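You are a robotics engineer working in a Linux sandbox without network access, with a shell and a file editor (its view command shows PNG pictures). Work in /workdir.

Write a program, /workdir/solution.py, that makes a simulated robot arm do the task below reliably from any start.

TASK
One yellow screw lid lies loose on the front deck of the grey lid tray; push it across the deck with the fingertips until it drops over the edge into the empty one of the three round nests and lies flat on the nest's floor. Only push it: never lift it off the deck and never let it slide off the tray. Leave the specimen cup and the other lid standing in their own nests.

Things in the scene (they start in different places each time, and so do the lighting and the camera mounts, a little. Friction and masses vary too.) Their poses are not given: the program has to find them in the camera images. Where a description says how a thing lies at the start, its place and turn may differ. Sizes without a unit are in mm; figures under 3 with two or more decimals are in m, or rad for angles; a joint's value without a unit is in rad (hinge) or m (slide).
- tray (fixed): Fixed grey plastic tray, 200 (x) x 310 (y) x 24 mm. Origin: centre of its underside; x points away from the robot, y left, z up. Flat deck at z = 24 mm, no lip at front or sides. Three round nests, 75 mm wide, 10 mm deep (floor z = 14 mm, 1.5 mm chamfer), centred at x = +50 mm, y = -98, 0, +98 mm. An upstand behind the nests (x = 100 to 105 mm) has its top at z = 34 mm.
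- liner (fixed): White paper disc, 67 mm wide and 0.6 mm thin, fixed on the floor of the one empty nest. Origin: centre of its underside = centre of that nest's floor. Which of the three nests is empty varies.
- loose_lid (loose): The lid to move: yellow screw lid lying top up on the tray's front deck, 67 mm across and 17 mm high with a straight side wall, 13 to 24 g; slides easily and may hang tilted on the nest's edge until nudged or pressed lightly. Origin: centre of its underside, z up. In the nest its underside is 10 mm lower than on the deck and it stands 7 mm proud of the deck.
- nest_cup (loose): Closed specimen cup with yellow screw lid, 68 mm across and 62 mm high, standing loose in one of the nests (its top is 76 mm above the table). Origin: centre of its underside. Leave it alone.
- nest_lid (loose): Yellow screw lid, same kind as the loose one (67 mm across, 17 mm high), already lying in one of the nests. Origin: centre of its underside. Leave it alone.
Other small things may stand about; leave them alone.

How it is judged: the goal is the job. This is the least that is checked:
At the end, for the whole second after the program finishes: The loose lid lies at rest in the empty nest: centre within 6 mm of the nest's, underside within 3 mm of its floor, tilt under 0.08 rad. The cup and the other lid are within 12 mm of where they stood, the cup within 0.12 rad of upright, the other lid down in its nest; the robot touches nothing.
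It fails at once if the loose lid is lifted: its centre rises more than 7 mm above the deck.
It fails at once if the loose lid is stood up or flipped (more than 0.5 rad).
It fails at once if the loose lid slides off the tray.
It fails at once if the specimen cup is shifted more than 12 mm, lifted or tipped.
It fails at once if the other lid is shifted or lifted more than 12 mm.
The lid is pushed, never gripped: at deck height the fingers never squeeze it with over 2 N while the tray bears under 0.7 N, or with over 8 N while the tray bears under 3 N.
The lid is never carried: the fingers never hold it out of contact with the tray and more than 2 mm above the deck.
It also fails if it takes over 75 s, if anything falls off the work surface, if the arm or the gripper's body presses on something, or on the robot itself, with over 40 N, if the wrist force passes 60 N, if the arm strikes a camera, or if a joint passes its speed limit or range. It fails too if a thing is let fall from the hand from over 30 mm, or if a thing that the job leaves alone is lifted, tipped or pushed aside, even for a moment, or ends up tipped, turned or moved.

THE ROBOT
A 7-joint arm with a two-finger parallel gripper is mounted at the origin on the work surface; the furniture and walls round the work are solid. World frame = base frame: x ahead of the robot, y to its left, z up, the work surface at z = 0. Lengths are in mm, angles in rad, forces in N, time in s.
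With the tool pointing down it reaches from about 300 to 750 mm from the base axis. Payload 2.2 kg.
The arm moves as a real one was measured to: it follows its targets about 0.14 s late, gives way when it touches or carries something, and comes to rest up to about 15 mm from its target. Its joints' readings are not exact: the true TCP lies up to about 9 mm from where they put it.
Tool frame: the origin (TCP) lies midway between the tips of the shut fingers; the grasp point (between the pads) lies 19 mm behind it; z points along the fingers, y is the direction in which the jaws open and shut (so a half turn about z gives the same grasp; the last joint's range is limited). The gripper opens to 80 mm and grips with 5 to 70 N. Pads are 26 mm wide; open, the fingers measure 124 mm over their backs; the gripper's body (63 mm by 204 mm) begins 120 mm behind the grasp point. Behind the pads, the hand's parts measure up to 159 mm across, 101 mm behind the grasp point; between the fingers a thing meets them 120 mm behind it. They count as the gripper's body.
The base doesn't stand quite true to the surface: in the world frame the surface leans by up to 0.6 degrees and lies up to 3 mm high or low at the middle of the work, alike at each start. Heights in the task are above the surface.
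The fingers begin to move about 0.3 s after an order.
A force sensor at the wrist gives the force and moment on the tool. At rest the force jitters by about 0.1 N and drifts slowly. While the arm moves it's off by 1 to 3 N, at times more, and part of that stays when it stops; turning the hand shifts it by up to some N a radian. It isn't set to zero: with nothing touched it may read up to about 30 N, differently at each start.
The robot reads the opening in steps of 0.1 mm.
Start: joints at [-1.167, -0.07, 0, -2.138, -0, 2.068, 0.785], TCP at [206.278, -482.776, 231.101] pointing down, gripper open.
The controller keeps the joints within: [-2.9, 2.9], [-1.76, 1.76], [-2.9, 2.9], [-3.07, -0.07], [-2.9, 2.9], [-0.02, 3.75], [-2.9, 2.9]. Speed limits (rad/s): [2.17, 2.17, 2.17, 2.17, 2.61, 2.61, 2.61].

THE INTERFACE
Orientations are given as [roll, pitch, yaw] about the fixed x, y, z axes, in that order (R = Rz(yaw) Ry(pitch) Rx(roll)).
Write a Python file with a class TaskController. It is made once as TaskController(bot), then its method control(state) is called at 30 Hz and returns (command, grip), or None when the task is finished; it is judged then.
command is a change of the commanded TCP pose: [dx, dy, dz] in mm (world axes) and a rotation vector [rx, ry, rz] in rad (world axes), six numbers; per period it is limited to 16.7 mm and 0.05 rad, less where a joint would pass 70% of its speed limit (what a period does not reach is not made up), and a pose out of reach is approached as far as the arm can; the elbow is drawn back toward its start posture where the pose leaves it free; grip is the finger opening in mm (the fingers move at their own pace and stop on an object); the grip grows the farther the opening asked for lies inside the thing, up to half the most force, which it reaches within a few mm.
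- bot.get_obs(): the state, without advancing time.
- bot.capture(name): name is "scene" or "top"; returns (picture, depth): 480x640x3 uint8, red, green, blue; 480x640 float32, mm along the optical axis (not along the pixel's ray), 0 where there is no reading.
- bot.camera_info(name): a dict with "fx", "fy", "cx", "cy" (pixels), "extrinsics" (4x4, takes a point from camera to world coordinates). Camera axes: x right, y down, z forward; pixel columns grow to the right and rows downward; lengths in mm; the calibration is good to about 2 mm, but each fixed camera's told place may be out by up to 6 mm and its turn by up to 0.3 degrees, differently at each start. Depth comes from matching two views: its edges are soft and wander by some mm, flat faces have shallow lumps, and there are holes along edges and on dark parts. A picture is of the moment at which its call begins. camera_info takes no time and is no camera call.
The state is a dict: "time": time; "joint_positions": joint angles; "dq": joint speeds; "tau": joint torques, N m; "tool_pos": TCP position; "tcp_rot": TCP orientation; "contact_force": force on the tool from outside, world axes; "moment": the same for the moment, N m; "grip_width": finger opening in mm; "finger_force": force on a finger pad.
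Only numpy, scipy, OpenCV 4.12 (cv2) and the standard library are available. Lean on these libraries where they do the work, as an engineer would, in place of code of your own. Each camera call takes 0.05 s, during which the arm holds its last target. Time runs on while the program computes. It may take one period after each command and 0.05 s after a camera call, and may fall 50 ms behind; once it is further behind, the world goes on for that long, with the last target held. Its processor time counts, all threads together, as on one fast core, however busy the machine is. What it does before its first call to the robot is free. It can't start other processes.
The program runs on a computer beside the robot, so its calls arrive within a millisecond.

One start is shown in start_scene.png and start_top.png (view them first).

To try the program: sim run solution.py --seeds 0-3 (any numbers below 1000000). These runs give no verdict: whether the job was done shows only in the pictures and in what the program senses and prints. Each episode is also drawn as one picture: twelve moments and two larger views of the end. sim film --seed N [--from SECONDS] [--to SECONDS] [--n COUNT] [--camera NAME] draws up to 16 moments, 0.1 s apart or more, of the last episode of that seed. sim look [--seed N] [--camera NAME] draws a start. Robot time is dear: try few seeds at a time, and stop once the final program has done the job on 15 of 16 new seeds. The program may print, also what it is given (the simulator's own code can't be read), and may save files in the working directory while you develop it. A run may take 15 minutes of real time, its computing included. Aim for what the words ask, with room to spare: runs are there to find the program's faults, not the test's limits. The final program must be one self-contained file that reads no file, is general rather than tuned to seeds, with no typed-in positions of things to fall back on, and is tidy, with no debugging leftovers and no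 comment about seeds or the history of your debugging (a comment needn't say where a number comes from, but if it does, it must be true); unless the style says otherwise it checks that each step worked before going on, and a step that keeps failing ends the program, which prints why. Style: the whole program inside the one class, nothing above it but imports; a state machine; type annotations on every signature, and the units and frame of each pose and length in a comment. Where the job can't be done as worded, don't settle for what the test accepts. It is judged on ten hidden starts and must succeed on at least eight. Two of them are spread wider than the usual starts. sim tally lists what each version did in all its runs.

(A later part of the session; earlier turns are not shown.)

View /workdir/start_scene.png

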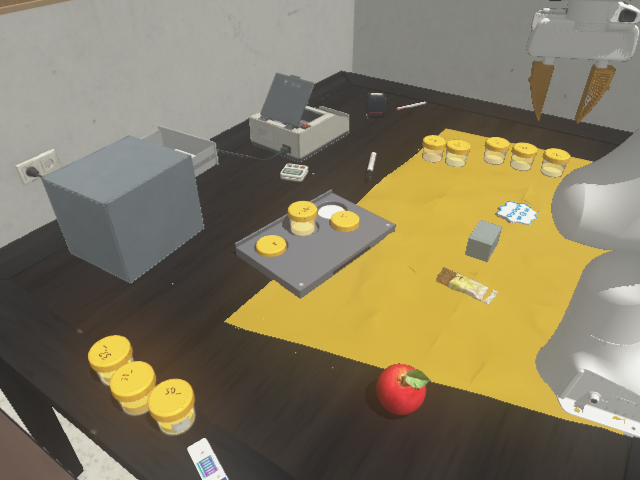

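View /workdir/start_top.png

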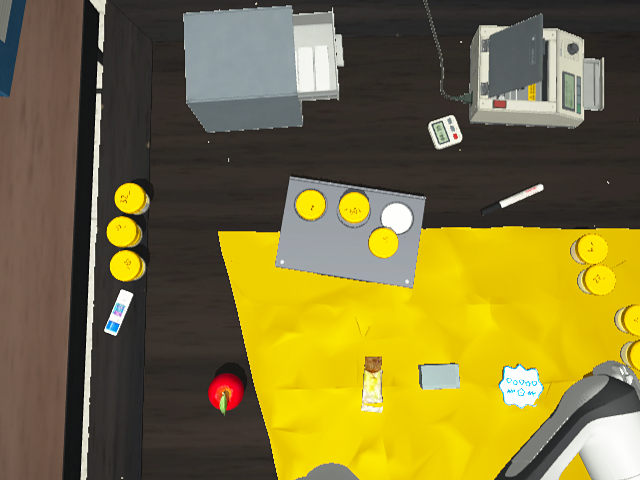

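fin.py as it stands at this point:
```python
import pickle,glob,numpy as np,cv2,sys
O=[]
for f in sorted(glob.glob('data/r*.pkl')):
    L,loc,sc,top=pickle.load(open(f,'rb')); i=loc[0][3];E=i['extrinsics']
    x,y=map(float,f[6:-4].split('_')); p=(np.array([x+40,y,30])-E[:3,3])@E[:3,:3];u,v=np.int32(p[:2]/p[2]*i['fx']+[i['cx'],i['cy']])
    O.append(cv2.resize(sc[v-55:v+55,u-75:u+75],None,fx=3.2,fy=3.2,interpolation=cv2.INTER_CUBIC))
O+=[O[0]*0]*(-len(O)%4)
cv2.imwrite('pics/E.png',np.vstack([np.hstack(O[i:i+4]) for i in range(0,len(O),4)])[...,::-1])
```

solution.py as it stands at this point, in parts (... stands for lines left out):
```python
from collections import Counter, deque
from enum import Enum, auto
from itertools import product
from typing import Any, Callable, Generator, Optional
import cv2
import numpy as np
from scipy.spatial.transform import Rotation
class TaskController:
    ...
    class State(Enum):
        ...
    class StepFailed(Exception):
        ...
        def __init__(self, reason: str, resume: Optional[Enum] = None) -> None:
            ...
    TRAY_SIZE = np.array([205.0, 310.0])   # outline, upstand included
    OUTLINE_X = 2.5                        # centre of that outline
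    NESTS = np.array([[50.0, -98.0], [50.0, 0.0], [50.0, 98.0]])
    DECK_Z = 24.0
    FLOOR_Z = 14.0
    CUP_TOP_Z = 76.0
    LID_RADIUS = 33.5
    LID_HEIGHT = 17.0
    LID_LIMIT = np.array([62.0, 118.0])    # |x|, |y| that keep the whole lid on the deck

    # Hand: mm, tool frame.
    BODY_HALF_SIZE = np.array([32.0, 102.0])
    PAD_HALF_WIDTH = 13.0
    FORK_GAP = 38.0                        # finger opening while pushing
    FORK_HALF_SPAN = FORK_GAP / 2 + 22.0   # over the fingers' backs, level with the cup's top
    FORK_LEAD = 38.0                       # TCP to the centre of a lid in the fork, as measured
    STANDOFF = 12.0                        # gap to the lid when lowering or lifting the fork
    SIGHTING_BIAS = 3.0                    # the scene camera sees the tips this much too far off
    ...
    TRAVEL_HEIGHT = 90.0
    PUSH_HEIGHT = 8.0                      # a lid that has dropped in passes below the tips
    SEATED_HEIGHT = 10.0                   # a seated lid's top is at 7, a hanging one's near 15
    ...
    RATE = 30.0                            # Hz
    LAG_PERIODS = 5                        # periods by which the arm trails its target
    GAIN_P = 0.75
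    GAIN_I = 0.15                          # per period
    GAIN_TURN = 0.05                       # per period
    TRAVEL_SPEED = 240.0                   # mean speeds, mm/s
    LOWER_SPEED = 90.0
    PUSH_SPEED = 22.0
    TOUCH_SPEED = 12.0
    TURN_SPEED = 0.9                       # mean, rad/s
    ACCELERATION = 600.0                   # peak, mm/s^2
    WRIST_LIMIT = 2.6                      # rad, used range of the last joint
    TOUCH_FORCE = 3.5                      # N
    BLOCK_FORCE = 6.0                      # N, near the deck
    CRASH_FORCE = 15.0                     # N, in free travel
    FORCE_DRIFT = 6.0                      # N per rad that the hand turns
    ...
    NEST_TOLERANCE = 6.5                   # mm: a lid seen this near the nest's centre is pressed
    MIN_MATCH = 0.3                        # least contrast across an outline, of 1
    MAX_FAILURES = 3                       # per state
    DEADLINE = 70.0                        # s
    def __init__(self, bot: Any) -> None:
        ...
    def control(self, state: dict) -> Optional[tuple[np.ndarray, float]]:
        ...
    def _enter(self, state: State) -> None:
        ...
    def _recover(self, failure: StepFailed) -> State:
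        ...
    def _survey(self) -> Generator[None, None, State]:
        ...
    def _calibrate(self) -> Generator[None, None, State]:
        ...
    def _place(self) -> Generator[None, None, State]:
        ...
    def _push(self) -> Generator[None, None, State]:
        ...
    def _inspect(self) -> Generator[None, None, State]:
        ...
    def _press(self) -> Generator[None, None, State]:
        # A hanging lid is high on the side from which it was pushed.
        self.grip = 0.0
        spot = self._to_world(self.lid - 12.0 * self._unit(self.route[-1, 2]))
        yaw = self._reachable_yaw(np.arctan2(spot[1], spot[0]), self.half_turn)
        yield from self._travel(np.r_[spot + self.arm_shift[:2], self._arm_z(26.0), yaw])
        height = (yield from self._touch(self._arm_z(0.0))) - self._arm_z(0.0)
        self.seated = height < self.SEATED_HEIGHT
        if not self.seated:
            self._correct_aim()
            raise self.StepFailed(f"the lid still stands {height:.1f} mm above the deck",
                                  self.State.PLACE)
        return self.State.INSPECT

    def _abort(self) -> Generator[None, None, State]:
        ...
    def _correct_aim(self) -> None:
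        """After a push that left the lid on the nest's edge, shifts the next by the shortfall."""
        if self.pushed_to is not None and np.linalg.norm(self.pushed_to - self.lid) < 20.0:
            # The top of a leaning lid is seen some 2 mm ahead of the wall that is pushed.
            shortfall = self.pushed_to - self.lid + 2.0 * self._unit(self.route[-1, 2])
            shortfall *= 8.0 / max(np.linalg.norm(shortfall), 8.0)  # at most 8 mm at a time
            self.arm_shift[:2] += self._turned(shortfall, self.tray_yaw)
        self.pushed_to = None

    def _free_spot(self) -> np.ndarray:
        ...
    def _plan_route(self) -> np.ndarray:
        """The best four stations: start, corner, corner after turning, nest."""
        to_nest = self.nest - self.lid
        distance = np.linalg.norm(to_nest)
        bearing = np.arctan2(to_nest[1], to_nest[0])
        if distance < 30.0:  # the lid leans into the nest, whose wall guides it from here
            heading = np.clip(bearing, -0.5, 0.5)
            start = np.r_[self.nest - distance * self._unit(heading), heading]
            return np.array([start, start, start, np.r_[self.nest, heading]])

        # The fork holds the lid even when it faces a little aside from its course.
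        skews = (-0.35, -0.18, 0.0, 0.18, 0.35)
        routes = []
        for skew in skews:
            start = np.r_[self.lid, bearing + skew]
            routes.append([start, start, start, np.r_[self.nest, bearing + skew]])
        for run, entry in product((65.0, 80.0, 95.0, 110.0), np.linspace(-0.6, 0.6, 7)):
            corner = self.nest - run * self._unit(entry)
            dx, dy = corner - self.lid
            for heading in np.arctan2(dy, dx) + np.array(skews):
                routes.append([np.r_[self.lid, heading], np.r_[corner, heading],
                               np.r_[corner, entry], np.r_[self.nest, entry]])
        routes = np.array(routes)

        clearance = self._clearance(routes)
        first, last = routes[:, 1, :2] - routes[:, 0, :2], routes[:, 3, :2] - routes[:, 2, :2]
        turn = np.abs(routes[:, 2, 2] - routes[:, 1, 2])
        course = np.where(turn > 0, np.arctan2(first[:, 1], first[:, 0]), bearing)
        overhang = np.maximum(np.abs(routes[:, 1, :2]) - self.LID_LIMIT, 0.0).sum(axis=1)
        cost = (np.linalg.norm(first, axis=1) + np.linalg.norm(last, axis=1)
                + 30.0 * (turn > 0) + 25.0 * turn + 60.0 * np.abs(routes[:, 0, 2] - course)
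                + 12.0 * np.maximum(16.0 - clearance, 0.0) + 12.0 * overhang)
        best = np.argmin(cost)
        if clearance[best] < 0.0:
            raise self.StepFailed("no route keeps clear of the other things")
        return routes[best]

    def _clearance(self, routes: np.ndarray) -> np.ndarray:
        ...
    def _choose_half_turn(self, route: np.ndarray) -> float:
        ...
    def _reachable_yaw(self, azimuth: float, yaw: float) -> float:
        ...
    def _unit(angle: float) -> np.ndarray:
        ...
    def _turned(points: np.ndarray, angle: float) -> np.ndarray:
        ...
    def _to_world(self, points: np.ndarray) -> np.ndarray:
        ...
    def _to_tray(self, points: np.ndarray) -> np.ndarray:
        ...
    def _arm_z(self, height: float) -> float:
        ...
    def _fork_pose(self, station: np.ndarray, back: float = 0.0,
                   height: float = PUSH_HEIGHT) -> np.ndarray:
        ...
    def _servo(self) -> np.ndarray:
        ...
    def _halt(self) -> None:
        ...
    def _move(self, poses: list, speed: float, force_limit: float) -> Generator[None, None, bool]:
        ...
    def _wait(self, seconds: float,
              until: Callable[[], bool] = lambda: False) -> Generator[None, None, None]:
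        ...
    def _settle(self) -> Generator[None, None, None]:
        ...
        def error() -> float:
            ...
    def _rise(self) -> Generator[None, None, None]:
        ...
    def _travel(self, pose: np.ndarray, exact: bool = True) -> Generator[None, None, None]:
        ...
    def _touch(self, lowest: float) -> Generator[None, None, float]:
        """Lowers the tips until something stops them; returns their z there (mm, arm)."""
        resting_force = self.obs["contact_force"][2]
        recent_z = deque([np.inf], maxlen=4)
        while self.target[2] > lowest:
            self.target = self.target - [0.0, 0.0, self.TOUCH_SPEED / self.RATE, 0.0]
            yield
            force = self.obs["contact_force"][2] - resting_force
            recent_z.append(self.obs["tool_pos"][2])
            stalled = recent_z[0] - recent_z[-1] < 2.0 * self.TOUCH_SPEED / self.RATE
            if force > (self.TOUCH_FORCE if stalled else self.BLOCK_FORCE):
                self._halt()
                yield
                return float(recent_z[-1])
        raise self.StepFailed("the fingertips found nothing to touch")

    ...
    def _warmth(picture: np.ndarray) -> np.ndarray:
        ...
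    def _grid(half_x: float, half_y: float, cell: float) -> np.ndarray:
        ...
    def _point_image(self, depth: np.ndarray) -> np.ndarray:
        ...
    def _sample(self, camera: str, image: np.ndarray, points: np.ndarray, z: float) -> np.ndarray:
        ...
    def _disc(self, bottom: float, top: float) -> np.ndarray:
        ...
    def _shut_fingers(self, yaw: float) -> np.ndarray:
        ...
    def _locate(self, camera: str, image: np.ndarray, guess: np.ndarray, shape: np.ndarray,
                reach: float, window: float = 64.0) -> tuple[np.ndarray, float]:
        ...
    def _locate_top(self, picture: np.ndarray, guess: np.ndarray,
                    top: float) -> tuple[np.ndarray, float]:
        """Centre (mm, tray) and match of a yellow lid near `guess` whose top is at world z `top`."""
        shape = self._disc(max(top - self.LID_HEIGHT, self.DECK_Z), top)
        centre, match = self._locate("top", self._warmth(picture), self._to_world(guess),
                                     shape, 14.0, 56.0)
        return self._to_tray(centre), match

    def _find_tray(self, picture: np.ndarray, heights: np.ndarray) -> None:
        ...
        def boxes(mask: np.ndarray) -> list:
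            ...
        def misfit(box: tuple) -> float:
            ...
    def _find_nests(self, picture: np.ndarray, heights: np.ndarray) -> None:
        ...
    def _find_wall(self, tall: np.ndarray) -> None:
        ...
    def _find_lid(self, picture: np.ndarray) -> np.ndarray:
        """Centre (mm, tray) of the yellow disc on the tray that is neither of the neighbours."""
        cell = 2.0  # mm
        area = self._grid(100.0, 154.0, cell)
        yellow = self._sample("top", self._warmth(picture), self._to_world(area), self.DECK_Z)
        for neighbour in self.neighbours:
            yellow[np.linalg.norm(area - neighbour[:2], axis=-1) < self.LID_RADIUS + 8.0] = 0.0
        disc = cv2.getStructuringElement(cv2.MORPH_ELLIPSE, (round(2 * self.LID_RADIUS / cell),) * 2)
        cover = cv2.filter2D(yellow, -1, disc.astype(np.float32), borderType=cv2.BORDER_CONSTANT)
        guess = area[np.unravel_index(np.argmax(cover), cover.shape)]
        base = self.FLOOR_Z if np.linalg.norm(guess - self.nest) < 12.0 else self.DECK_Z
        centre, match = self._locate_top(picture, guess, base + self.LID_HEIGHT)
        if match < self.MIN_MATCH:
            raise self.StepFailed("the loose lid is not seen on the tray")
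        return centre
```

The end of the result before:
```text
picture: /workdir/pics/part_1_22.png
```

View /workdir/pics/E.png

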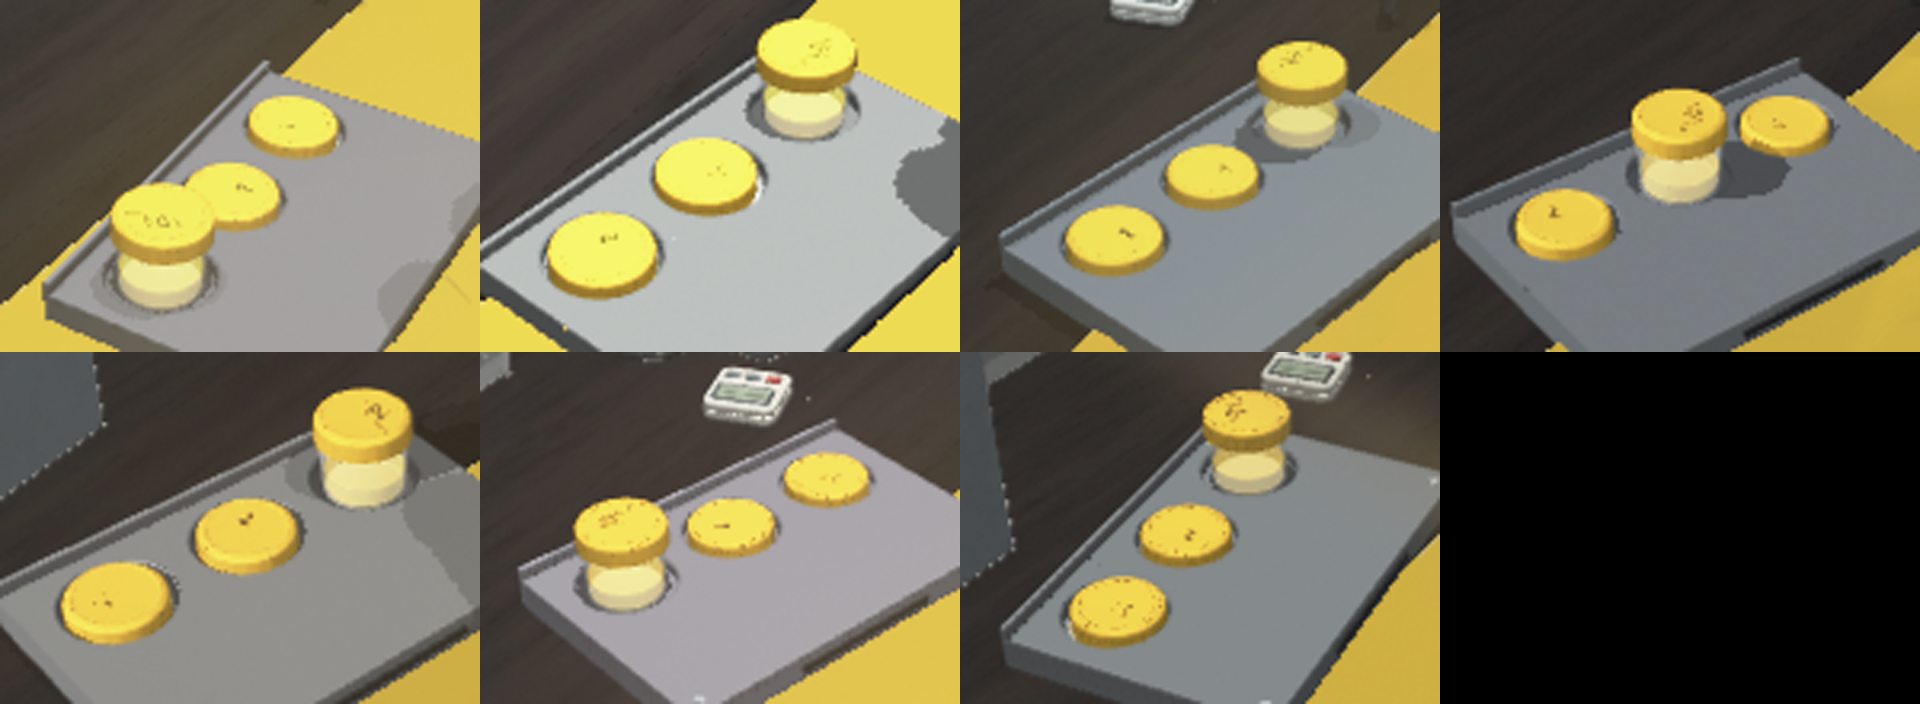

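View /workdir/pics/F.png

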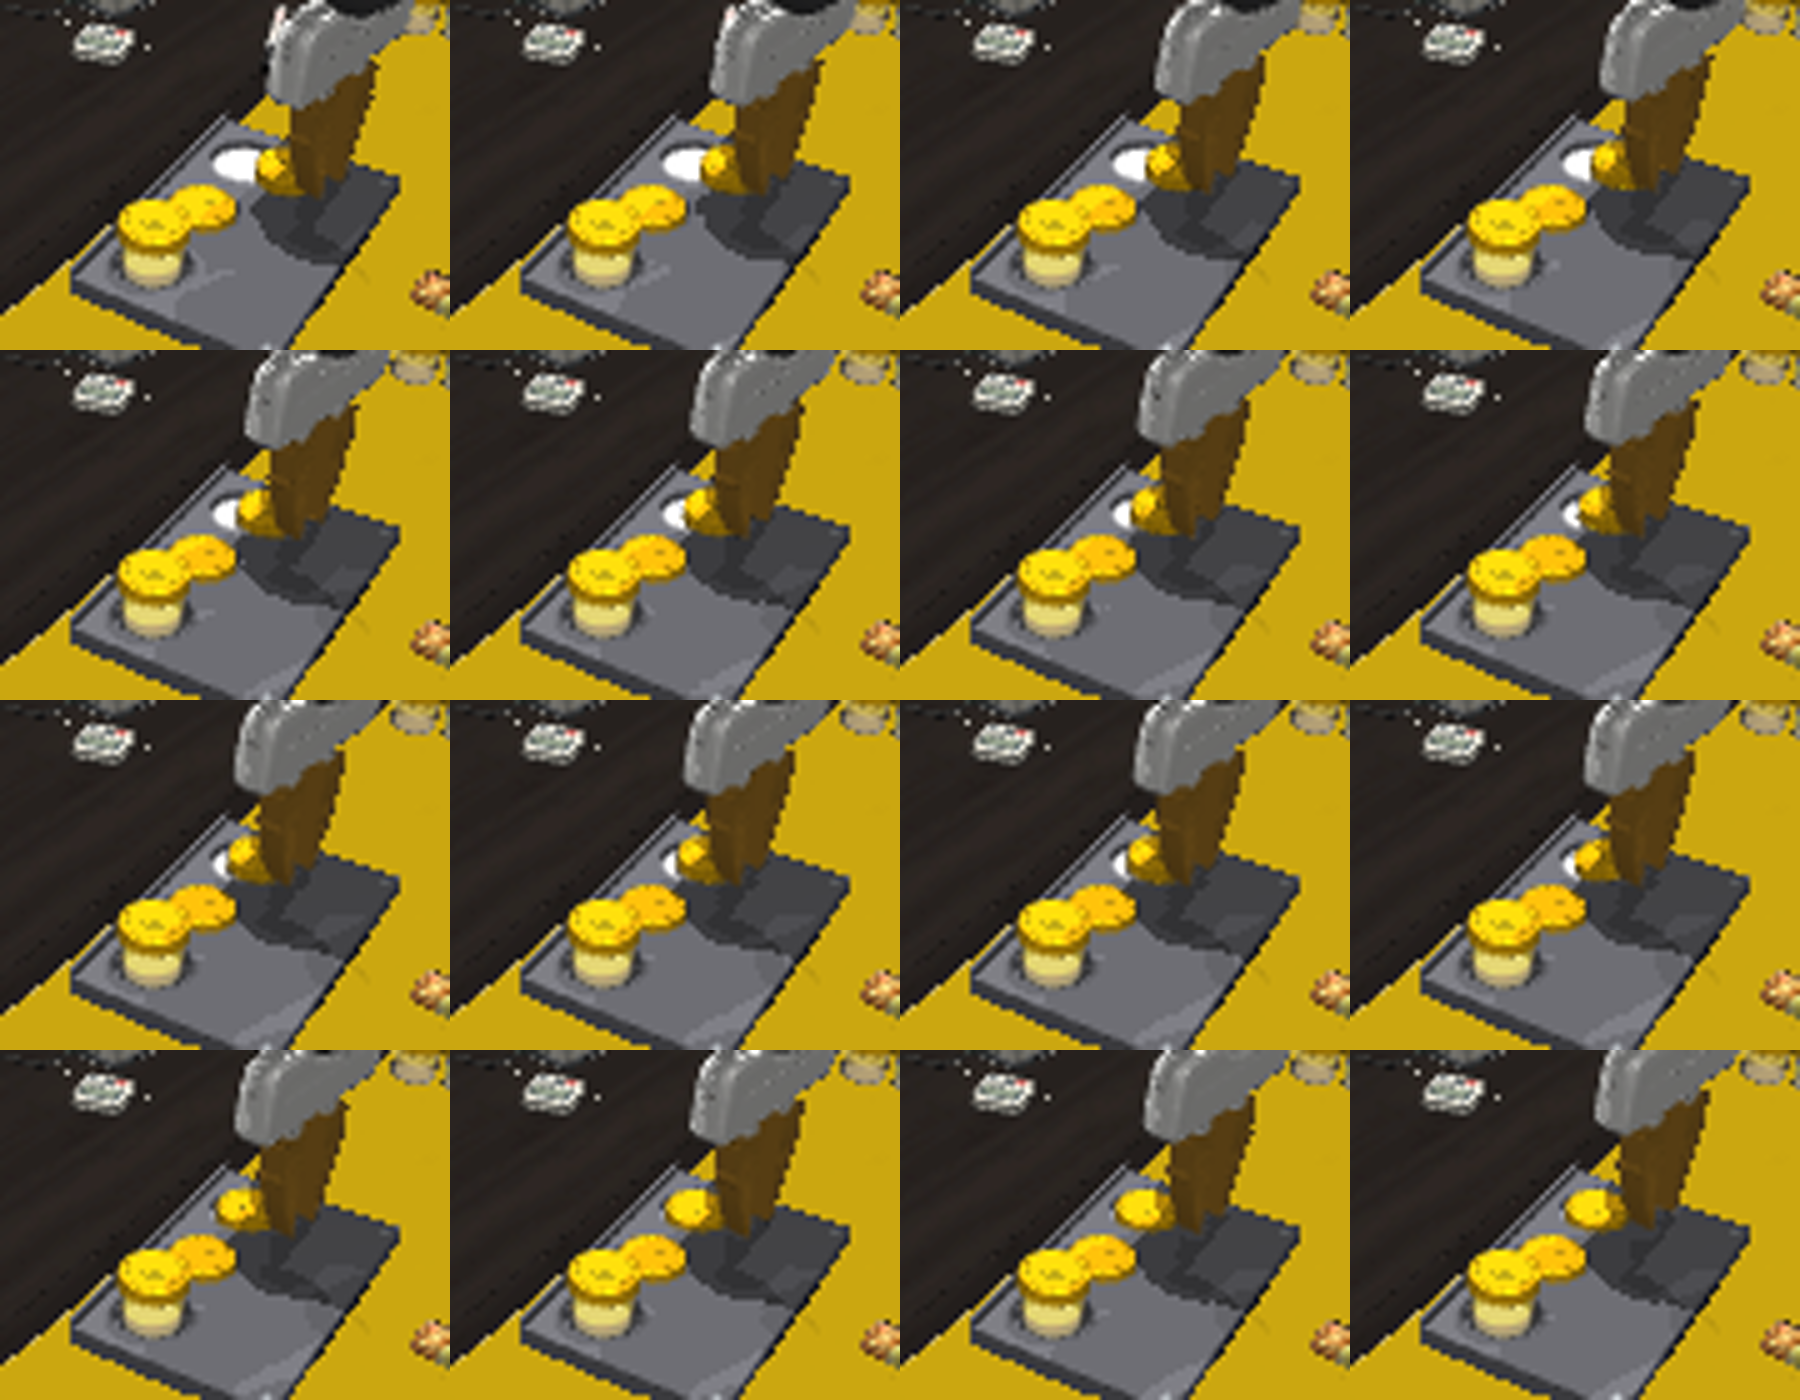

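```bash
cd /workdir; python3 - <<'E'
s=open('solution.py').read()
def rep(a,b):
    global s
    assert s.count(a)==1,(s.count(a),a); s=s.replace(a,b)
rep("self.pushed_to - self.lid) < 20.0:","self.pushed_to - self.lid) < 35.0:")
rep("8.0 / max(np.linalg.norm(shortfall), 8.0)  # at most 8 mm at a time","12.0 / max(np.linalg.norm(shortfall), 12.0)  # at most 12 mm at a time")
rep("# the lid leans into the nest, whose wall guides it from here","# the lid overhangs the nest, whose edge guides it from here")
rep('''    # Hand: mm, tool frame.
''','''    # Hand: mm, tool frame.
''')
open('solution.py','w').write(s)
E
cat > sw.py <<'E'
import pickle,numpy as np
from solution import TaskController as TC
d=pickle.load(open('data/g0.pkl','rb'))
class B:
    def get_obs(s): return d['st']
c=TC(B()); c.wall_x=810; res=[]
for org,yaw in (((660,100),.4),((450,-150),-.45),((450,200),-.45),((450,-150),.45)):
  c.tray_origin=np.array(org,float); c.tray_yaw=yaw
  for e in range(3):
    c.nest=c.NESTS[e]; c.neighbours=np.c_[np.delete(c.NESTS,e,0),[31,76]]
    for x in range(-65,6,10):
        for y in range(-120,121,15):
            c.lid=np.array([x,y],float); m=np.linalg.norm(c.neighbours[:,:2]-c.lid,axis=1).min()
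            if m<76: continue
            try:
                r=c._plan_route(); cl=c._clearance(r[None])[0]; h=c._choose_half_turn(r)
                P=np.array([c._to_world(s[:2]-38*c._unit(s[2])) for s in r]); q=np.abs(.785+np.arctan2(P[:,1],P[:,0])-yaw-r[:,2]-h).max()
                res.append((cl,m,e,x,y,q,abs(r[3,2]),abs(r[2,2]-r[1,2]),-r[1,0]))
            except c.StepFailed: res.append((-1,m,e,x,y,0,0,0,0))
R=np.array(res); np.set_printoptions(precision=2,suppress=True); print(len(R),R.max(0)); print(R[np.argsort(R[:,0])[:12]]); print(R[R[:,1]>84,0].min())
E
python3 sw.py
cat > tail3.py <<'E'

B2=TaskController
class TaskController(B2):
    def _calibrate(s):
        r=yield from super()._calibrate()
        if s.tray_origin[0]<500: s.arm_shift[0]-=26
        else: s.SEATED_HEIGHT=0
        return r
    def _recover(s,f):
        s.SEATED_HEIGHT=10; return super()._recover(f)
E
cat solution.py tail.py tail3.py > dev3.py; sim run dev3.py --seeds 22,11
```

```text
1184 [ 31.   166.21   2.     5.   120.     2.58   0.45   1.13  65.  ]
[[  1.33  79.06   2.   -15.   -45.     1.43   0.4    0.9   23.68]
 [  1.33  79.06   0.   -15.    45.     1.95   0.4    0.9   23.68]
 [  1.33  79.06   0.   -15.    45.     1.41   0.4    0.9   23.68]
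 [  1.33  79.06   2.   -15.   -45.     1.41   0.4    0.9   23.68]
 [  1.33  79.06   2.   -15.   -45.     0.89   0.4    0.9   23.68]
 [  1.33  79.06   0.   -15.    45.     1.24   0.4    0.9   23.68]
 [  1.33  79.06   0.   -15.    45.     2.39   0.4    0.9   23.68]
 [  1.33  79.06   2.   -15.   -45.     0.67   0.4    0.9   23.68]
 [  8.85  76.38   1.    -5.    45.     0.39   0.34   0.     5.  ]
 [  8.85  76.38   1.    -5.   -45.     1.3    0.34   0.     5.  ]
 [  8.85  76.38   1.    -5.    45.     2.12   0.34   0.     5.  ]
 [  8.85  76.38   1.    -5.    45.     0.95   0.34   0.     5.  ]]
9.427379028957589
seed 22: ran (40.72 s, 0.05 s of it while the program computed)
  peaks (forces smoothed over 0.04 s; joint_speed as a share of its limit): {'wrist_N': 5.54, 'joint_speed': 0.3}
  printed:
      match 0.53
    0.0 SURVEY (array([457.3, -59.1]), 0.09, array([-30.4, -86.5]), array([ 50., -98.]), array([-8.5, 11. ]))
      touch 0.2
      match 0.62
    6.8 CALIBRATE [-21.3  -3.7   0.2]
    12.4 PLACE (array([-30.4, -86.5,  -0.1, -30.4, -86.5,  -0.1, -30.4, -86.5,  -0.1,  50. , -98. ,  -0.1]), 0.0)
    17.7 PUSH [0.3 0.2]
    INSPECT failed: the lid is 24 mm from the nest's centre
    20.2 INSPECT [-24.   2.]
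    25.4 PLACE (array([ 26. , -96. ,  -0.1,  26. , -96. ,  -0.1,  26. , -96. ,  -0.1,  50. , -98. ,  -0.1]), 0.0)
    28.0 PUSH [ 0.4 -0.1]
    30.6 INSPECT [-2.6  1. ]
      touch 6.8
    36.5 PRESS 
    Done: the lid lies flat in the nest, 1.0 mm from its centre
    39.3 INSPECT [1.  0.1]
      push h 7.0 11.0 xyerr 6.6 F 1.1 ff 0.05 q7 0.79
seed 11: ran (47.42 s, 0.05 s of it while the program computed)
  peaks (forces smoothed over 0.04 s; joint_speed as a share of its limit): {'wrist_N': 4.43, 'joint_speed': 0.54}
  printed:
      match 0.61
    0.0 SURVEY (array([551.5,  -5.6]), -0.28, array([-31. , -82.3]), array([ 50., -98.]), array([2.5, 4.5]))
      touch -0.2
      match 0.76
    7.2 CALIBRATE [11.1 -3.  -0.2]
    12.8 PLACE (array([-31. , -82.3,  -0.2, -31. , -82.3,  -0.2, -31. , -82.3,  -0.2,  50. , -98. ,  -0.2]), 0.0)
    18.1 PUSH [ 0.3 -0.2]
    20.8 INSPECT [-2.3  1.4]
      touch 7.2
    PRESS failed: the lid still stands 7.2 mm above the deck
    26.8 PRESS 
    32.2 PLACE (array([ 47.6, -96.7,  -0.5,  47.6, -96.7,  -0.5,  47.6, -96.7,  -0.5,  50. , -98. ,  -0.5]), 0.0)
    34.3 PUSH [ 0.6 -0.3]
    37.1 INSPECT [1.2 1.2]
      touch 7.2
    43.1 PRESS 
    Done: the lid lies flat in the nest, 3.4 mm from its centre
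    46.0 INSPECT [3.2 1.2]
      push h 6.9 12.9 xyerr 6.6 F 1.4 ff 0.24 q7 1.42
seed 11 drawn, picture: /workdir/pics/film_37_11.png
seed 22 drawn, picture: /workdir/pics/film_37_22.png
2 run
```

```bash
cd /workdir; sed -n 1,275p solution.py; awk 'length>100{print FILENAME":"FNR}' solution.py
```

```text
from collections import Counter, deque
from enum import Enum, auto
from itertools import product
from typing import Any, Callable, Generator, Optional

import cv2
import numpy as np
from scipy.spatial.transform import Rotation


class TaskController:
    """Pushes the loose lid over the deck into the tray's empty nest.

    The half-open fingertips stand behind the lid like a fork, so that it
    centres itself between them and follows the hand without being gripped.

    Lengths are in mm, angles in rad, forces in N, times in s. Frames:
      world  the base frame as the top camera sees it, z above the work surface
      tray   origin at the tray's centre, x toward the nests, y left
      arm    the base frame as the joint readings give it; differs from world
             by an offset that is measured on the deck
    A "pose" is [x, y, z, yaw] of the downward-pointing TCP in the arm frame.
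    A "station" is [x, y, heading] in the tray frame: the centre of a lid that
    sits in the fork, and the direction in which the fork faces.

    Each state is a generator that yields once per control period and returns
    the next state.
    """

    class State(Enum):
        SURVEY = auto()     # find the tray, the empty nest and the lid
        CALIBRATE = auto()  # touch the deck and sight the fingertips there
        PLACE = auto()      # plan a route and lower the fork behind the lid
        PUSH = auto()       # push the lid along the route
        INSPECT = auto()    # move out of view and see where the lid is
        PRESS = auto()      # press the lid lightly and feel that it is down
        ABORT = auto()      # lift the hand clear after a failure
        DONE = auto()

    class StepFailed(Exception):
        """A step's check did not pass; `resume` is the state to go on with, if not the usual."""

        def __init__(self, reason: str, resume: Optional[Enum] = None) -> None:
            super().__init__(reason)
            self.resume = resume

    # Tray and things on it: mm, tray frame, heights above the work surface.
    TRAY_SIZE = np.array([205.0, 310.0])   # outline, upstand included
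    OUTLINE_X = 2.5                        # centre of that outline
    NESTS = np.array([[50.0, -98.0], [50.0, 0.0], [50.0, 98.0]])
    DECK_Z = 24.0
    FLOOR_Z = 14.0
    CUP_TOP_Z = 76.0
    LID_RADIUS = 33.5
    LID_HEIGHT = 17.0
    LID_LIMIT = np.array([62.0, 118.0])    # |x|, |y| that keep the whole lid on the deck

    # Hand: mm, tool frame.
    BODY_HALF_SIZE = np.array([32.0, 102.0])
    PAD_HALF_WIDTH = 13.0
    FORK_GAP = 38.0                        # finger opening while pushing
    FORK_HALF_SPAN = FORK_GAP / 2 + 22.0   # over the fingers' backs, level with the cup's top
    FORK_LEAD = 38.0                       # TCP to the centre of a lid in the fork, as measured
    STANDOFF = 12.0                        # gap to the lid when lowering or lifting the fork
    SIGHTING_BIAS = 3.0                    # the scene camera sees the tips this much too far off

    # Fingertip heights: mm above the deck.
    TRAVEL_HEIGHT = 90.0
    PUSH_HEIGHT = 8.0                      # a lid that has dropped in passes below the tips
    SEATED_HEIGHT = 10.0                   # a seated lid's top is at 7, a hanging one's near 15

    # Motion.
    RATE = 30.0                            # Hz
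    LAG_PERIODS = 5                        # periods by which the arm trails its target
    GAIN_P = 0.75
    GAIN_I = 0.15                          # per period
    GAIN_TURN = 0.05                       # per period
    TRAVEL_SPEED = 240.0                   # mean speeds, mm/s
    LOWER_SPEED = 90.0
    PUSH_SPEED = 22.0
    TOUCH_SPEED = 12.0
    TURN_SPEED = 0.9                       # mean, rad/s
    ACCELERATION = 600.0                   # peak, mm/s^2
    WRIST_LIMIT = 2.6                      # rad, used range of the last joint
    TOUCH_FORCE = 3.5                      # N
    BLOCK_FORCE = 6.0                      # N, near the deck
    CRASH_FORCE = 15.0                     # N, in free travel
    FORCE_DRIFT = 6.0                      # N per rad that the hand turns

    # Checks.
    NEST_TOLERANCE = 6.5                   # mm: a lid seen this near the nest's centre is pressed
    MIN_MATCH = 0.3                        # least contrast across an outline, of 1
    MAX_FAILURES = 3                       # per state
    DEADLINE = 70.0                        # s

    def __init__(self, bot: Any) -> None:
        self.bot = bot
        self.obs: dict = bot.get_obs()
        self.target = np.r_[self.obs["tool_pos"], self.obs["tcp_rot"][2]]  # pose
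        self.past_targets = deque([self.target] * (self.LAG_PERIODS + 1), self.LAG_PERIODS + 1)
        self.last_error = np.zeros(3)      # mm, arm frame
        self.grip = 0.0                    # mm
        # rad: last joint + hand yaw - hand azimuth stays constant while the tool points down.
        self.wrist_sum = (self.obs["joint_positions"][6] + self.target[3]
                          - np.arctan2(self.target[1], self.target[0]))

        self.tray_origin = np.zeros(2)     # mm, world
        self.tray_yaw = 0.0                # rad, world
        self.nest = np.zeros(2)            # mm, tray: centre of the empty nest
        self.lid = np.zeros(2)             # mm, tray: centre of the loose lid
        self.neighbours = np.zeros((2, 3))  # mm, tray: top centres of the other lid and the cup
        self.wall_x = np.inf               # mm, world: nearest tall thing behind the tray
        self.scene_shift = np.zeros(2)     # mm: scene camera's x, y minus world x, y
        self.arm_shift = np.zeros(3)       # mm: arm frame minus world
        self.route = np.zeros((0, 3))      # stations
        self.half_turn = 0.0               # rad, hand yaw minus fork heading: 0 or +-pi
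        self.pushed_to: Optional[np.ndarray] = None  # mm, tray: where a whole push left the fork
        self.seated = False                # the lid was felt to be down in the nest

        self.failures: Counter = Counter()
        self.state = self.State.SURVEY
        self.step = self._survey()

    # ------------------------------------------------------------ state machine

    def control(self, state: dict) -> Optional[tuple[np.ndarray, float]]:
        """Runs the current state for one period and returns (command, grip)."""
        self.obs = state
        if state["time"] > self.DEADLINE and self.state is not self.State.ABORT:
            print(f"Giving up in {self.state.name}: out of time")
            self._enter(self.State.ABORT)
        while self.state is not self.State.DONE:
            try:
                next(self.step)
                return self._servo(), self.grip
            except StopIteration as finished:
                self._enter(finished.value)
            except self.StepFailed as failure:
                self._enter(self._recover(failure))
        return None

    def _enter(self, state: State) -> None:
        steps = {
            self.State.SURVEY: self._survey,
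            self.State.CALIBRATE: self._calibrate,
            self.State.PLACE: self._place,
            self.State.PUSH: self._push,
            self.State.INSPECT: self._inspect,
            self.State.PRESS: self._press,
            self.State.ABORT: self._abort,
        }
        self.state = state
        if state is not self.State.DONE:
            self.step = steps[state]()

    def _recover(self, failure: StepFailed) -> State:
        """Counts a failure of the current state and picks the state that deals with it."""
        print(f"{self.state.name} failed: {failure}")
        self.failures[self.state] += 1
        if self.state is self.State.ABORT:
            return self.State.DONE
        if self.failures[self.state] >= self.MAX_FAILURES:
            print(f"Giving up: {self.state.name} keeps failing")
            return self.State.ABORT
        if self.state in (self.State.SURVEY, self.State.CALIBRATE):
            return self.state
        return failure.resume or self.State.INSPECT

    # ------------------------------------------------------------------- states

    def _survey(self) -> Generator[None, None, State]:
        yield
        picture, depth = self.bot.capture("top")
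        points = self._point_image(depth)
        heights = cv2.medianBlur(points[..., 2].copy(), 5)
        self._find_tray(picture, heights)
        self._find_nests(picture, heights)
        self._find_wall(points[heights > 130.0])
        self.lid = self._find_lid(picture)

        # The lid, seen by both cameras, ties the scene camera to the top one.
        lid = self._to_world(self.lid)
        seen, match = self._locate("scene", self._warmth(self.bot.capture("scene")[0]), lid,
                                   self._disc(self.DECK_Z, self.DECK_Z + self.LID_HEIGHT), 36.0)
        if match < self.MIN_MATCH:
            raise self.StepFailed("the scene camera does not see the lid")
        self.scene_shift = seen - lid
        return self.State.CALIBRATE

    def _calibrate(self) -> Generator[None, None, State]:
        self.grip = 0.0
        spot = self._to_world(self._free_spot())
        sight = spot - self.bot.camera_info("scene")["extrinsics"][:2, 3]
        sight /= np.linalg.norm(sight)
        # The tips' edge faces the camera, turned just enough that the hand does not hide it.
        yaw = np.arctan(-sight[0] / sight[1]) - 0.5
        yield from self._travel(np.r_[spot, self.DECK_Z + 22.0, yaw])
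        deck = yield from self._touch(self.DECK_Z - 20.0)

        tcp = self.bot.get_obs()["tool_pos"][:2]
        seen, match = self._locate("scene", self._warmth(self.bot.capture("scene")[0]),
                                   tcp + self.scene_shift, self._shut_fingers(yaw), 28.0, 24.0)
        if match < self.MIN_MATCH:
            raise self.StepFailed("the scene camera does not see the fingertips")
        tips = seen - self.scene_shift - self.SIGHTING_BIAS * sight
        self.arm_shift = np.r_[tcp - tips, deck - self.DECK_Z]
        return self.State.PLACE

    def _place(self) -> Generator[None, None, State]:
        self.route = self._plan_route()
        self.half_turn = self._choose_half_turn(self.route)
        yield from self._rise()
        self.grip = self.FORK_GAP
        yield from self._travel(self._fork_pose(self.route[0], self.STANDOFF, 32.0))
        if abs(self.obs["grip_width"] - self.FORK_GAP) > 3.0:
            raise self.StepFailed("the fingers did not open to the fork's width")
        if not (yield from self._move([self._fork_pose(self.route[0], self.STANDOFF)],
                                      self.PUSH_SPEED, self.BLOCK_FORCE)):
            raise self.StepFailed("the fingertips met something on the way down")
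        yield from self._settle()
        return self.State.PUSH

    def _push(self) -> Generator[None, None, State]:
        self.seated = False
        self.pushed_to = None
        start, corner, turned, end = self.route
        legs = [[start, end]]
        if not np.allclose(start, turned):
            legs = [[start, corner], np.linspace(corner, turned, 12), [end]]
        clear = True
        for leg in legs:
            poses = [self._fork_pose(station) for station in leg]
            clear = clear and (yield from self._move(poses, self.PUSH_SPEED, self.BLOCK_FORCE))
        if clear:
            yield from self._settle()

        # Back away before lifting, so that the fingers cannot drag the lid up. The slight
        # climb makes up for the arm's dip when it reverses.
        forward = self._unit(self.target[3] - self.half_turn)
        tcp = self.obs["tool_pos"][:2]
        reached = self._to_tray(tcp - self.arm_shift[:2] + self.FORK_LEAD * forward)
        behind = np.r_[tcp - self.STANDOFF * forward, self.target[2] + 5.0, self.target[3]]
        yield from self._move([behind], self.PUSH_SPEED, self.CRASH_FORCE)
        yield from self._wait(0.2)
        if np.linalg.norm(reached - self.nest) > self.NEST_TOLERANCE:
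            raise self.StepFailed("the fork was stopped short of the nest")
        self.pushed_to = reached
        return self.State.INSPECT

    def _inspect(self) -> Generator[None, None, State]:
        azimuth = np.arctan2(self.tray_origin[1], self.tray_origin[0]) - 0.65
        yaw = self._reachable_yaw(azimuth, self.target[3])
        yield from self._travel(np.r_[430.0 * self._unit(azimuth), self._arm_z(110.0), yaw], False)
        picture = self.bot.capture("top")[0]
        self.lid = self._find_lid(picture)
        for before in self.neighbours:
            now, match = self._locate_top(picture, before[:2], before[2])
            if match < self.MIN_MATCH or np.linalg.norm(now - before[:2]) > 10.0:
                raise self.StepFailed("the cup or the other lid is not seen where it stood")

        miss = np.linalg.norm(self.lid - self.nest)
        if miss > self.NEST_TOLERANCE:
            self._correct_aim()
            raise self.StepFailed(f"the lid is {miss:.0f} mm from the nest's centre",
                                  self.State.PLACE)
        if not self.seated:
            return self.State.PRESS
        print(f"Done: the lid lies flat in the nest, {miss:.1f} mm from its centre")
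        return self.State.DONE

    def _press(self) -> Generator[None, None, State]:
        # A hanging lid is high on the side from which it was pushed.
        self.grip = 0.0
        spot = self._to_world(self.lid - 12.0 * self._unit(self.route[-1, 2]))
        yaw = self._reachable_yaw(np.arctan2(spot[1], spot[0]), self.half_turn)
solution.py:569
solution.py:658
```

```bash
cd /workdir; python3 - <<'E'
s=open('solution.py').read()
def rep(a,b):
    global s
    assert s.count(a)==1,(s.count(a),a); s=s.replace(a,b)
rep('''    TRAVEL_HEIGHT = 90.0
''','''    TRAVEL_HEIGHT = 90.0
    HOVER_HEIGHT = 32.0                    # from here the fork is lowered slowly
    TOUCH_HEIGHT = 24.0                    # from here the tips feel their way down
''')
rep('''        yield from self._travel(np.r_[spot, self.DECK_Z + 22.0, yaw])
        deck = yield from self._touch(self.DECK_Z - 20.0)
''','''        yield from self._travel(np.r_[spot, self._arm_z(self.TOUCH_HEIGHT), yaw])
        deck = yield from self._touch(self._arm_z(-self.TOUCH_HEIGHT))
''')
rep("self.STANDOFF, 32.0))","self.STANDOFF, self.HOVER_HEIGHT))")
rep('''        yield from self._travel(np.r_[spot + self.arm_shift[:2], self._arm_z(26.0), yaw])
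''','''        pose = np.r_[spot + self.arm_shift[:2], self._arm_z(self.TOUCH_HEIGHT), yaw]
        yield from self._travel(pose)
''')
rep("# A hanging lid is high on the side from which it was pushed.","# A hanging lid is high on the side from which it was pushed: press 12 mm off centre.")
rep('''        azimuth = np.arctan2(self.tray_origin[1], self.tray_origin[0]) - 0.65
''','''        # Swing 0.65 rad to the right of the tray, 430 mm from the base, 110 mm above the deck.
        azimuth = np.arctan2(self.tray_origin[1], self.tray_origin[0]) - 0.65
''')
rep('''        """Lowers the tips until something stops them; returns their z there (mm, arm)."""
''','''        """Lowers the shut tips, at most to z = `lowest`; returns z where they stop (mm, arm)."""
        if self.obs["grip_width"] > 3.0:
            raise self.StepFailed("the fingers did not shut")
''')
rep('"""Centre (mm, tray) and match of a yellow lid near `guess` whose top is at world z `top`."""','"""Centre (mm, tray) and match of a yellow lid near `guess`, its top at world z `top`."""')
rep('''        disc = cv2.getStructuringElement(cv2.MORPH_ELLIPSE, (round(2 * self.LID_RADIUS / cell),) * 2)
''','''        width = round(2 * self.LID_RADIUS / cell)
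        disc = cv2.getStructuringElement(cv2.MORPH_ELLIPSE, (width, width))
''')
rep('''"""The best four stations: start, corner, corner after turning, nest."""''','''"""The best four stations (mm, rad; tray): start, corner, corner after turning, nest."""''')
rep('''        cost = (np''','''        # In mm of path: short, few turns, 16 mm clear of everything, the lid wholly on the deck.
        cost = (np''')
open('solution.py','w').write(s)
E
awk 'length>100{print FILENAME":"FNR}' solution.py; wc -l solution.py; sim run solution.py --seeds 1000-1007
```

```text
673 solution.py
seed 1000: ran (36.13 s, 0.05 s of it while the program computed)
  peaks (forces smoothed over 0.04 s; joint_speed as a share of its limit): {'wrist_N': 4.54, 'joint_speed': 0.63}
  printed:
    Done: the lid lies flat in the nest, 3.0 mm from its centre
seed 1001: ran (31.62 s, 0.11 s of it while the program computed)
  peaks (forces smoothed over 0.04 s; joint_speed as a share of its limit): {'wrist_N': 5.13, 'joint_speed': 0.31}
  printed:
    Done: the lid lies flat in the nest, 2.0 mm from its centre
seed 1002: ran (34.26 s, 0.11 s of it while the program computed)
  peaks (forces smoothed over 0.04 s; joint_speed as a share of its limit): {'wrist_N': 5.44, 'joint_speed': 0.62}
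  printed:
    Done: the lid lies flat in the nest, 2.3 mm from its centre
seed 1003: ran (37.48 s, 0.07 s of it while the program computed)
  peaks (forces smoothed over 0.04 s; joint_speed as a share of its limit): {'wrist_N': 4.59, 'joint_speed': 0.61}
  printed:
    Done: the lid lies flat in the nest, 1.4 mm from its centre
seed 1004: ran (33.17 s, 0.05 s of it while the program computed)
  peaks (forces smoothed over 0.04 s; joint_speed as a share of its limit): {'wrist_N': 4.55, 'joint_speed': 0.36}
  printed:
    Done: the lid lies flat in the nest, 3.2 mm from its centre
seed 1005: ran (32.8 s, 0.05 s of it while the program computed)
  peaks (forces smoothed over 0.04 s; joint_speed as a share of its limit): {'wrist_N': 4.37, 'joint_speed': 0.36}
  printed:
    Done: the lid lies flat in the nest, 2.6 mm from its centre
seed 1006: ran (33.23 s, 0.05 s of it while the program computed)
  peaks (forces smoothed over 0.04 s; joint_speed as a share of its limit): {'wrist_N': 4.71, 'joint_speed': 0.27}
  printed:
    Done: the lid lies flat in the nest, 1.8 mm from its centre
seed 1007: ran (31.79 s, 0.11 s of it while the program computed)
  peaks (forces smoothed over 0.04 s; joint_speed as a share of its limit): {'wrist_N': 4.63, 'joint_speed': 0.32}
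  printed:
    Done: the lid lies flat in the nest, 1.6 mm from its centre
seed 1000 drawn, picture: /workdir/pics/film_45_1000.png
seed 1001 drawn, picture: /workdir/pics/film_45_1001.png
seed 1002 drawn, picture: /workdir/pics/film_45_1002.png
seed 1003 drawn, picture: /workdir/pics/film_45_1003.png
seed 1004 drawn, picture: /workdir/pics/film_45_1004.png
seed 1005 drawn, picture: /workdir/pics/film_45_1005.png
seed 1006 drawn, picture: /workdir/pics/film_45_1006.png
seed 1007 drawn, picture: /workdir/pics/film_45_1007.png
8 run
```

```bash
cd /workdir; sim run solution.py --seeds 1008-1015 | grep -v -e drawn -e printed; python3 -c "
import cv2,glob,numpy as np
T=[]
for s in range(1000,1016):
    a=cv2.imread(glob.glob(f'pics/film_*_{s}.png')[0])
    T.append(cv2.putText(cv2.resize(a[675+140:675+340,750:1010],None,fx=1.85,fy=1.85,interpolation=cv2.INTER_CUBIC),str(s),(5,20),0,.7,(255,255,255),2))
cv2.imwrite('pics/E.png',np.vstack([np.hstack(T[i:i+4]) for i in range(0,16,4)]))"; sim tally
```

View /workdir/pics/E.png

```text
seed 1008: ran (32.02 s, 0.1 s of it while the program computed)
  peaks (forces smoothed over 0.04 s; joint_speed as a share of its limit): {'wrist_N': 5.2, 'joint_speed': 0.32}
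    Done: the lid lies flat in the nest, 2.0 mm from its centre
seed 1009: ran (32.43 s, 0.05 s of it while the program computed)
  peaks (forces smoothed over 0.04 s; joint_speed as a share of its limit): {'wrist_N': 4.37, 'joint_speed': 0.34}
    Done: the lid lies flat in the nest, 0.9 mm from its centre
seed 1010: ran (35.4 s, 0.05 s of it while the program computed)
  peaks (forces smoothed over 0.04 s; joint_speed as a share of its limit): {'wrist_N': 5.39, 'joint_speed': 0.61}
    Done: the lid lies flat in the nest, 0.5 mm from its centre
seed 1011: ran (40.38 s, 0.06 s of it while the program computed)
  peaks (forces smoothed over 0.04 s; joint_speed as a share of its limit): {'wrist_N': 4.46, 'joint_speed': 0.64}
    Done: the lid lies flat in the nest, 1.8 mm from its centre
seed 1012: ran (32.57 s, 0.06 s of it while the program computed)
  peaks (forces smoothed over 0.04 s; joint_speed as a share of its limit): {'wrist_N': 4.68, 'joint_speed': 0.28}
    Done: the lid lies flat in the nest, 2.5 mm from its centre
seed 1013: ran (35.79 s, 0.11 s of it while the program computed)
  peaks (forces smoothed over 0.04 s; joint_speed as a share of its limit): {'wrist_N': 4.31, 'joint_speed': 0.47}
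    Done: the lid lies flat in the nest, 2.0 mm from its centre
seed 1014: ran (34.55 s, 0.1 s of it while the program computed)
  peaks (forces smoothed over 0.04 s; joint_speed as a share of its limit): {'wrist_N': 4.89, 'joint_speed': 0.38}
    Done: the lid lies flat in the nest, 1.6 mm from its centre
seed 1015: ran (37.71 s, 0.06 s of it while the program computed)
  peaks (forces smoothed over 0.04 s; joint_speed as a share of its limit): {'wrist_N': 4.55, 'joint_speed': 0.61}
    Done: the lid lies flat in the nest, 3.4 mm from its centre
8 run
version 1, grab.py: 6 runs, on seeds 0-5; peak wrist force 0 N, highest fall 0 mm, largest shift of a thing to be left alone 0 mm
version 2, exp1.py: 1 runs, on seeds 3; peak wrist force 14 N, highest fall 0 mm, largest shift of a thing to be left alone 8 mm
version 3, grab.py: 8 runs, on seeds 11,15,18,20,22-23,33,41; peak wrist force 0 N, highest fall 0 mm, largest shift of a thing to be left alone 0 mm
version 4, dev.py: 2 runs, on seeds 0,3; peak wrist force 4 N, highest fall 1 mm, largest shift of a thing to be left alone 0 mm
version 5, dev2.py: 4 runs, on seeds 1-2,21-22; peak wrist force 5 N, highest fall 0 mm, largest shift of a thing to be left alone 0 mm
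version 6, dev2.py: 4 runs, on seeds 14-15,30,37; peak wrist force 5 N, highest fall 0 mm, largest shift of a thing to be left alone 0 mm
version 7, dev.py: 4 runs, on seeds 18,23,33,41; peak wrist force 5 N, highest fall 1 mm, largest shift of a thing to be left alone 0 mm
version 8, dev3.py: 3 runs, on seeds 5,11,22; peak wrist force 5 N, highest fall 1 mm, largest shift of a thing to be left alone 0 mm
version 9, dev3.py: 3 runs, on seeds 5,11,22; peak wrist force 5 N, highest fall 1 mm, largest shift of a thing to be left alone 0 mm
version 10, dev3.py: 2 runs, on seeds 11,22; peak wrist force 6 N, highest fall 1 mm, largest shift of a thing to be left alone 0 mm
version 11, solution.py as it stands: 16 runs, on seeds 1000-1015; peak wrist force 5 N, highest fall 1 mm, largest shift of a thing to be left alone 0 mm
```

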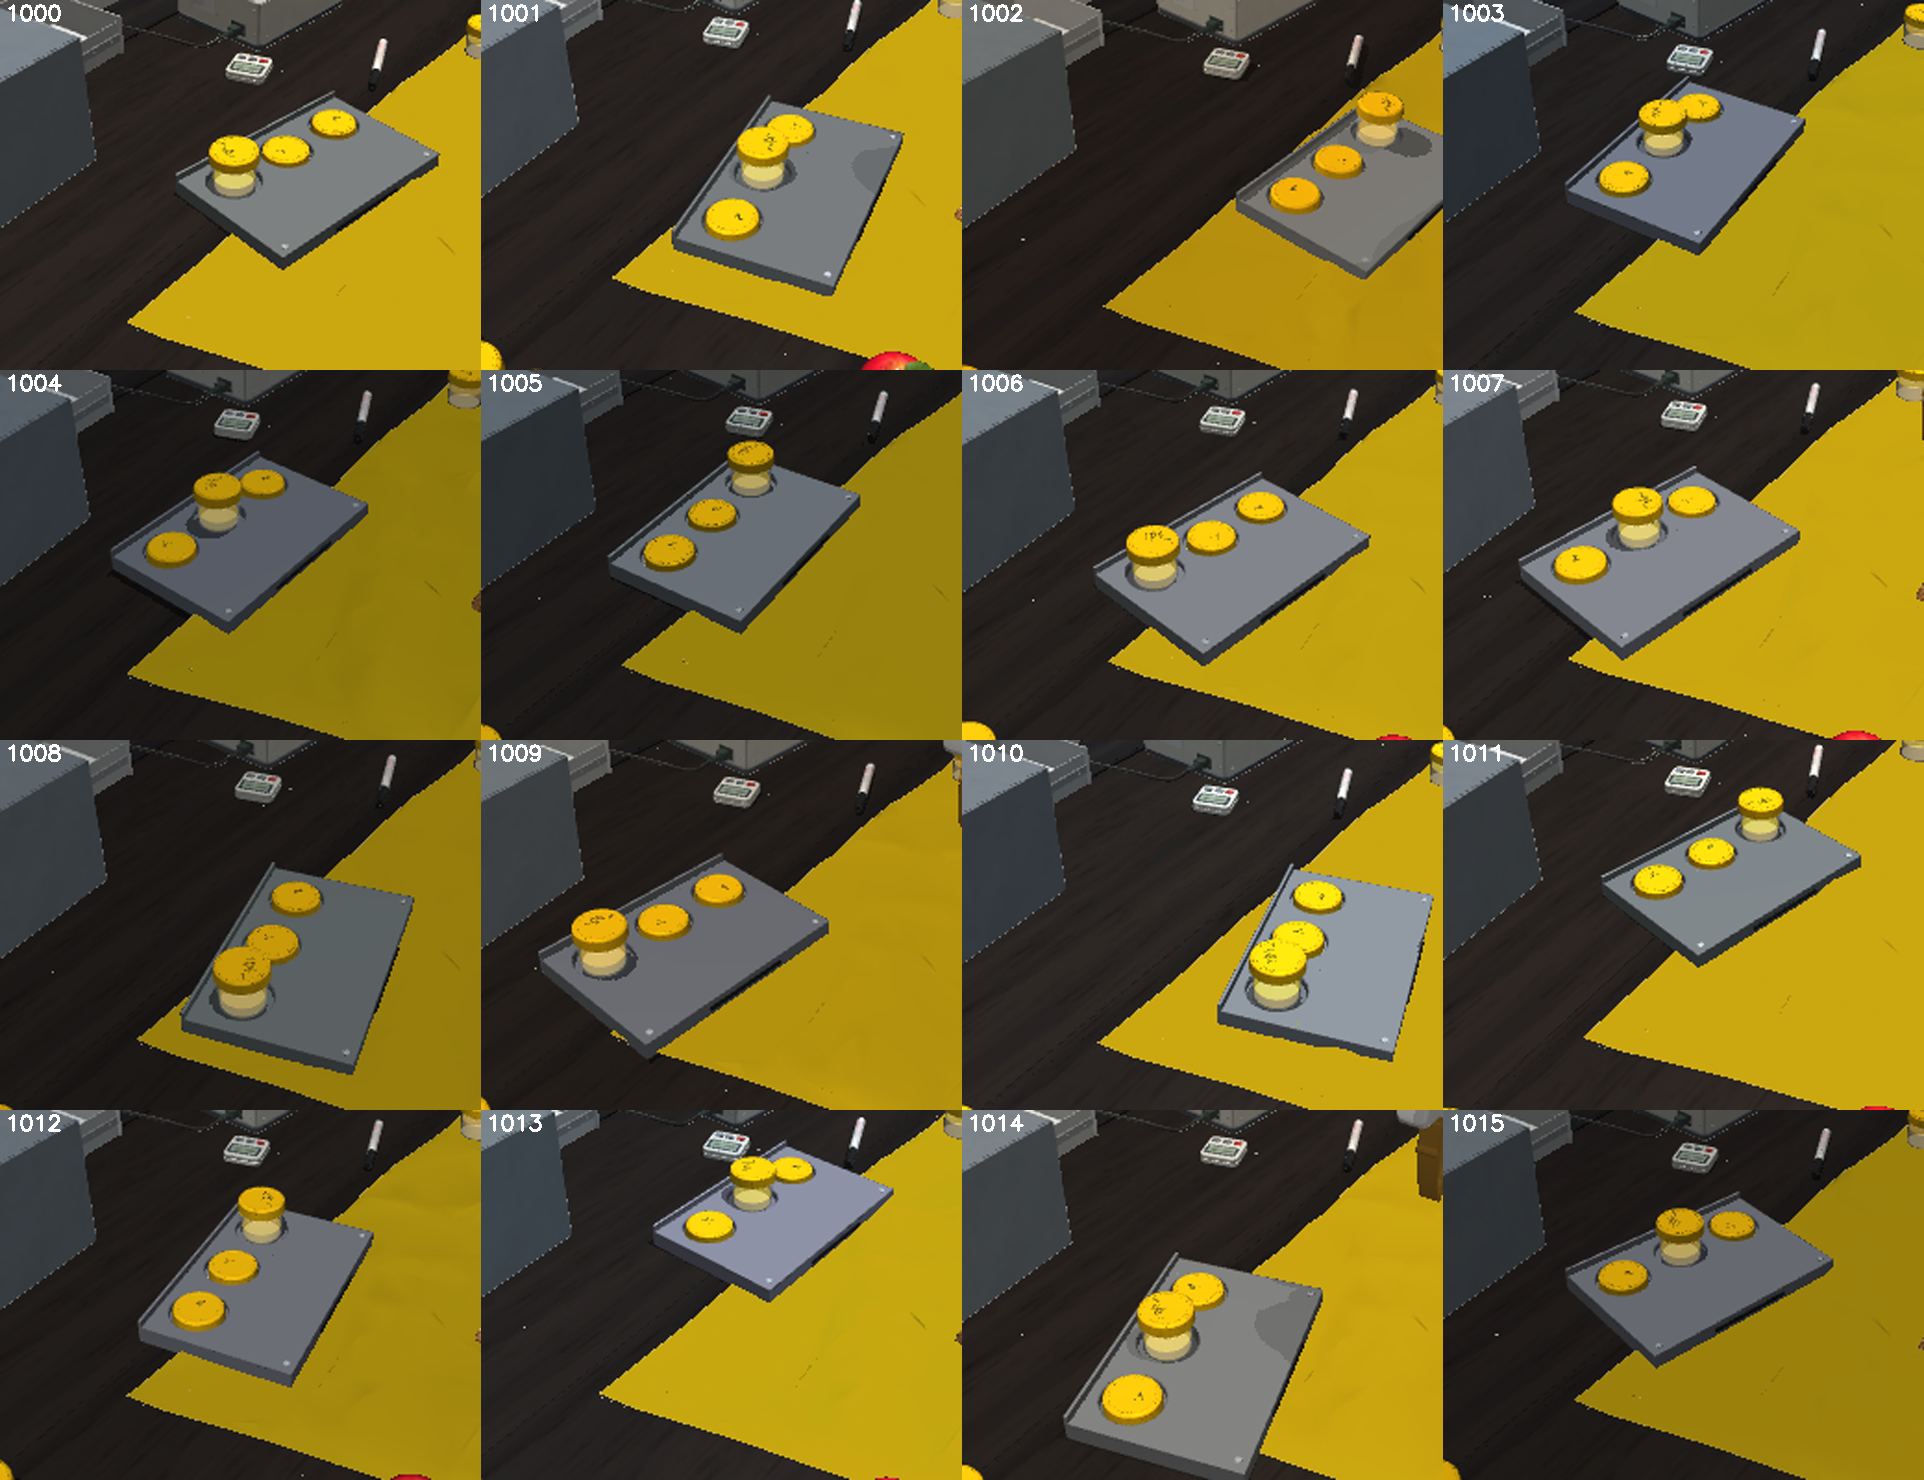

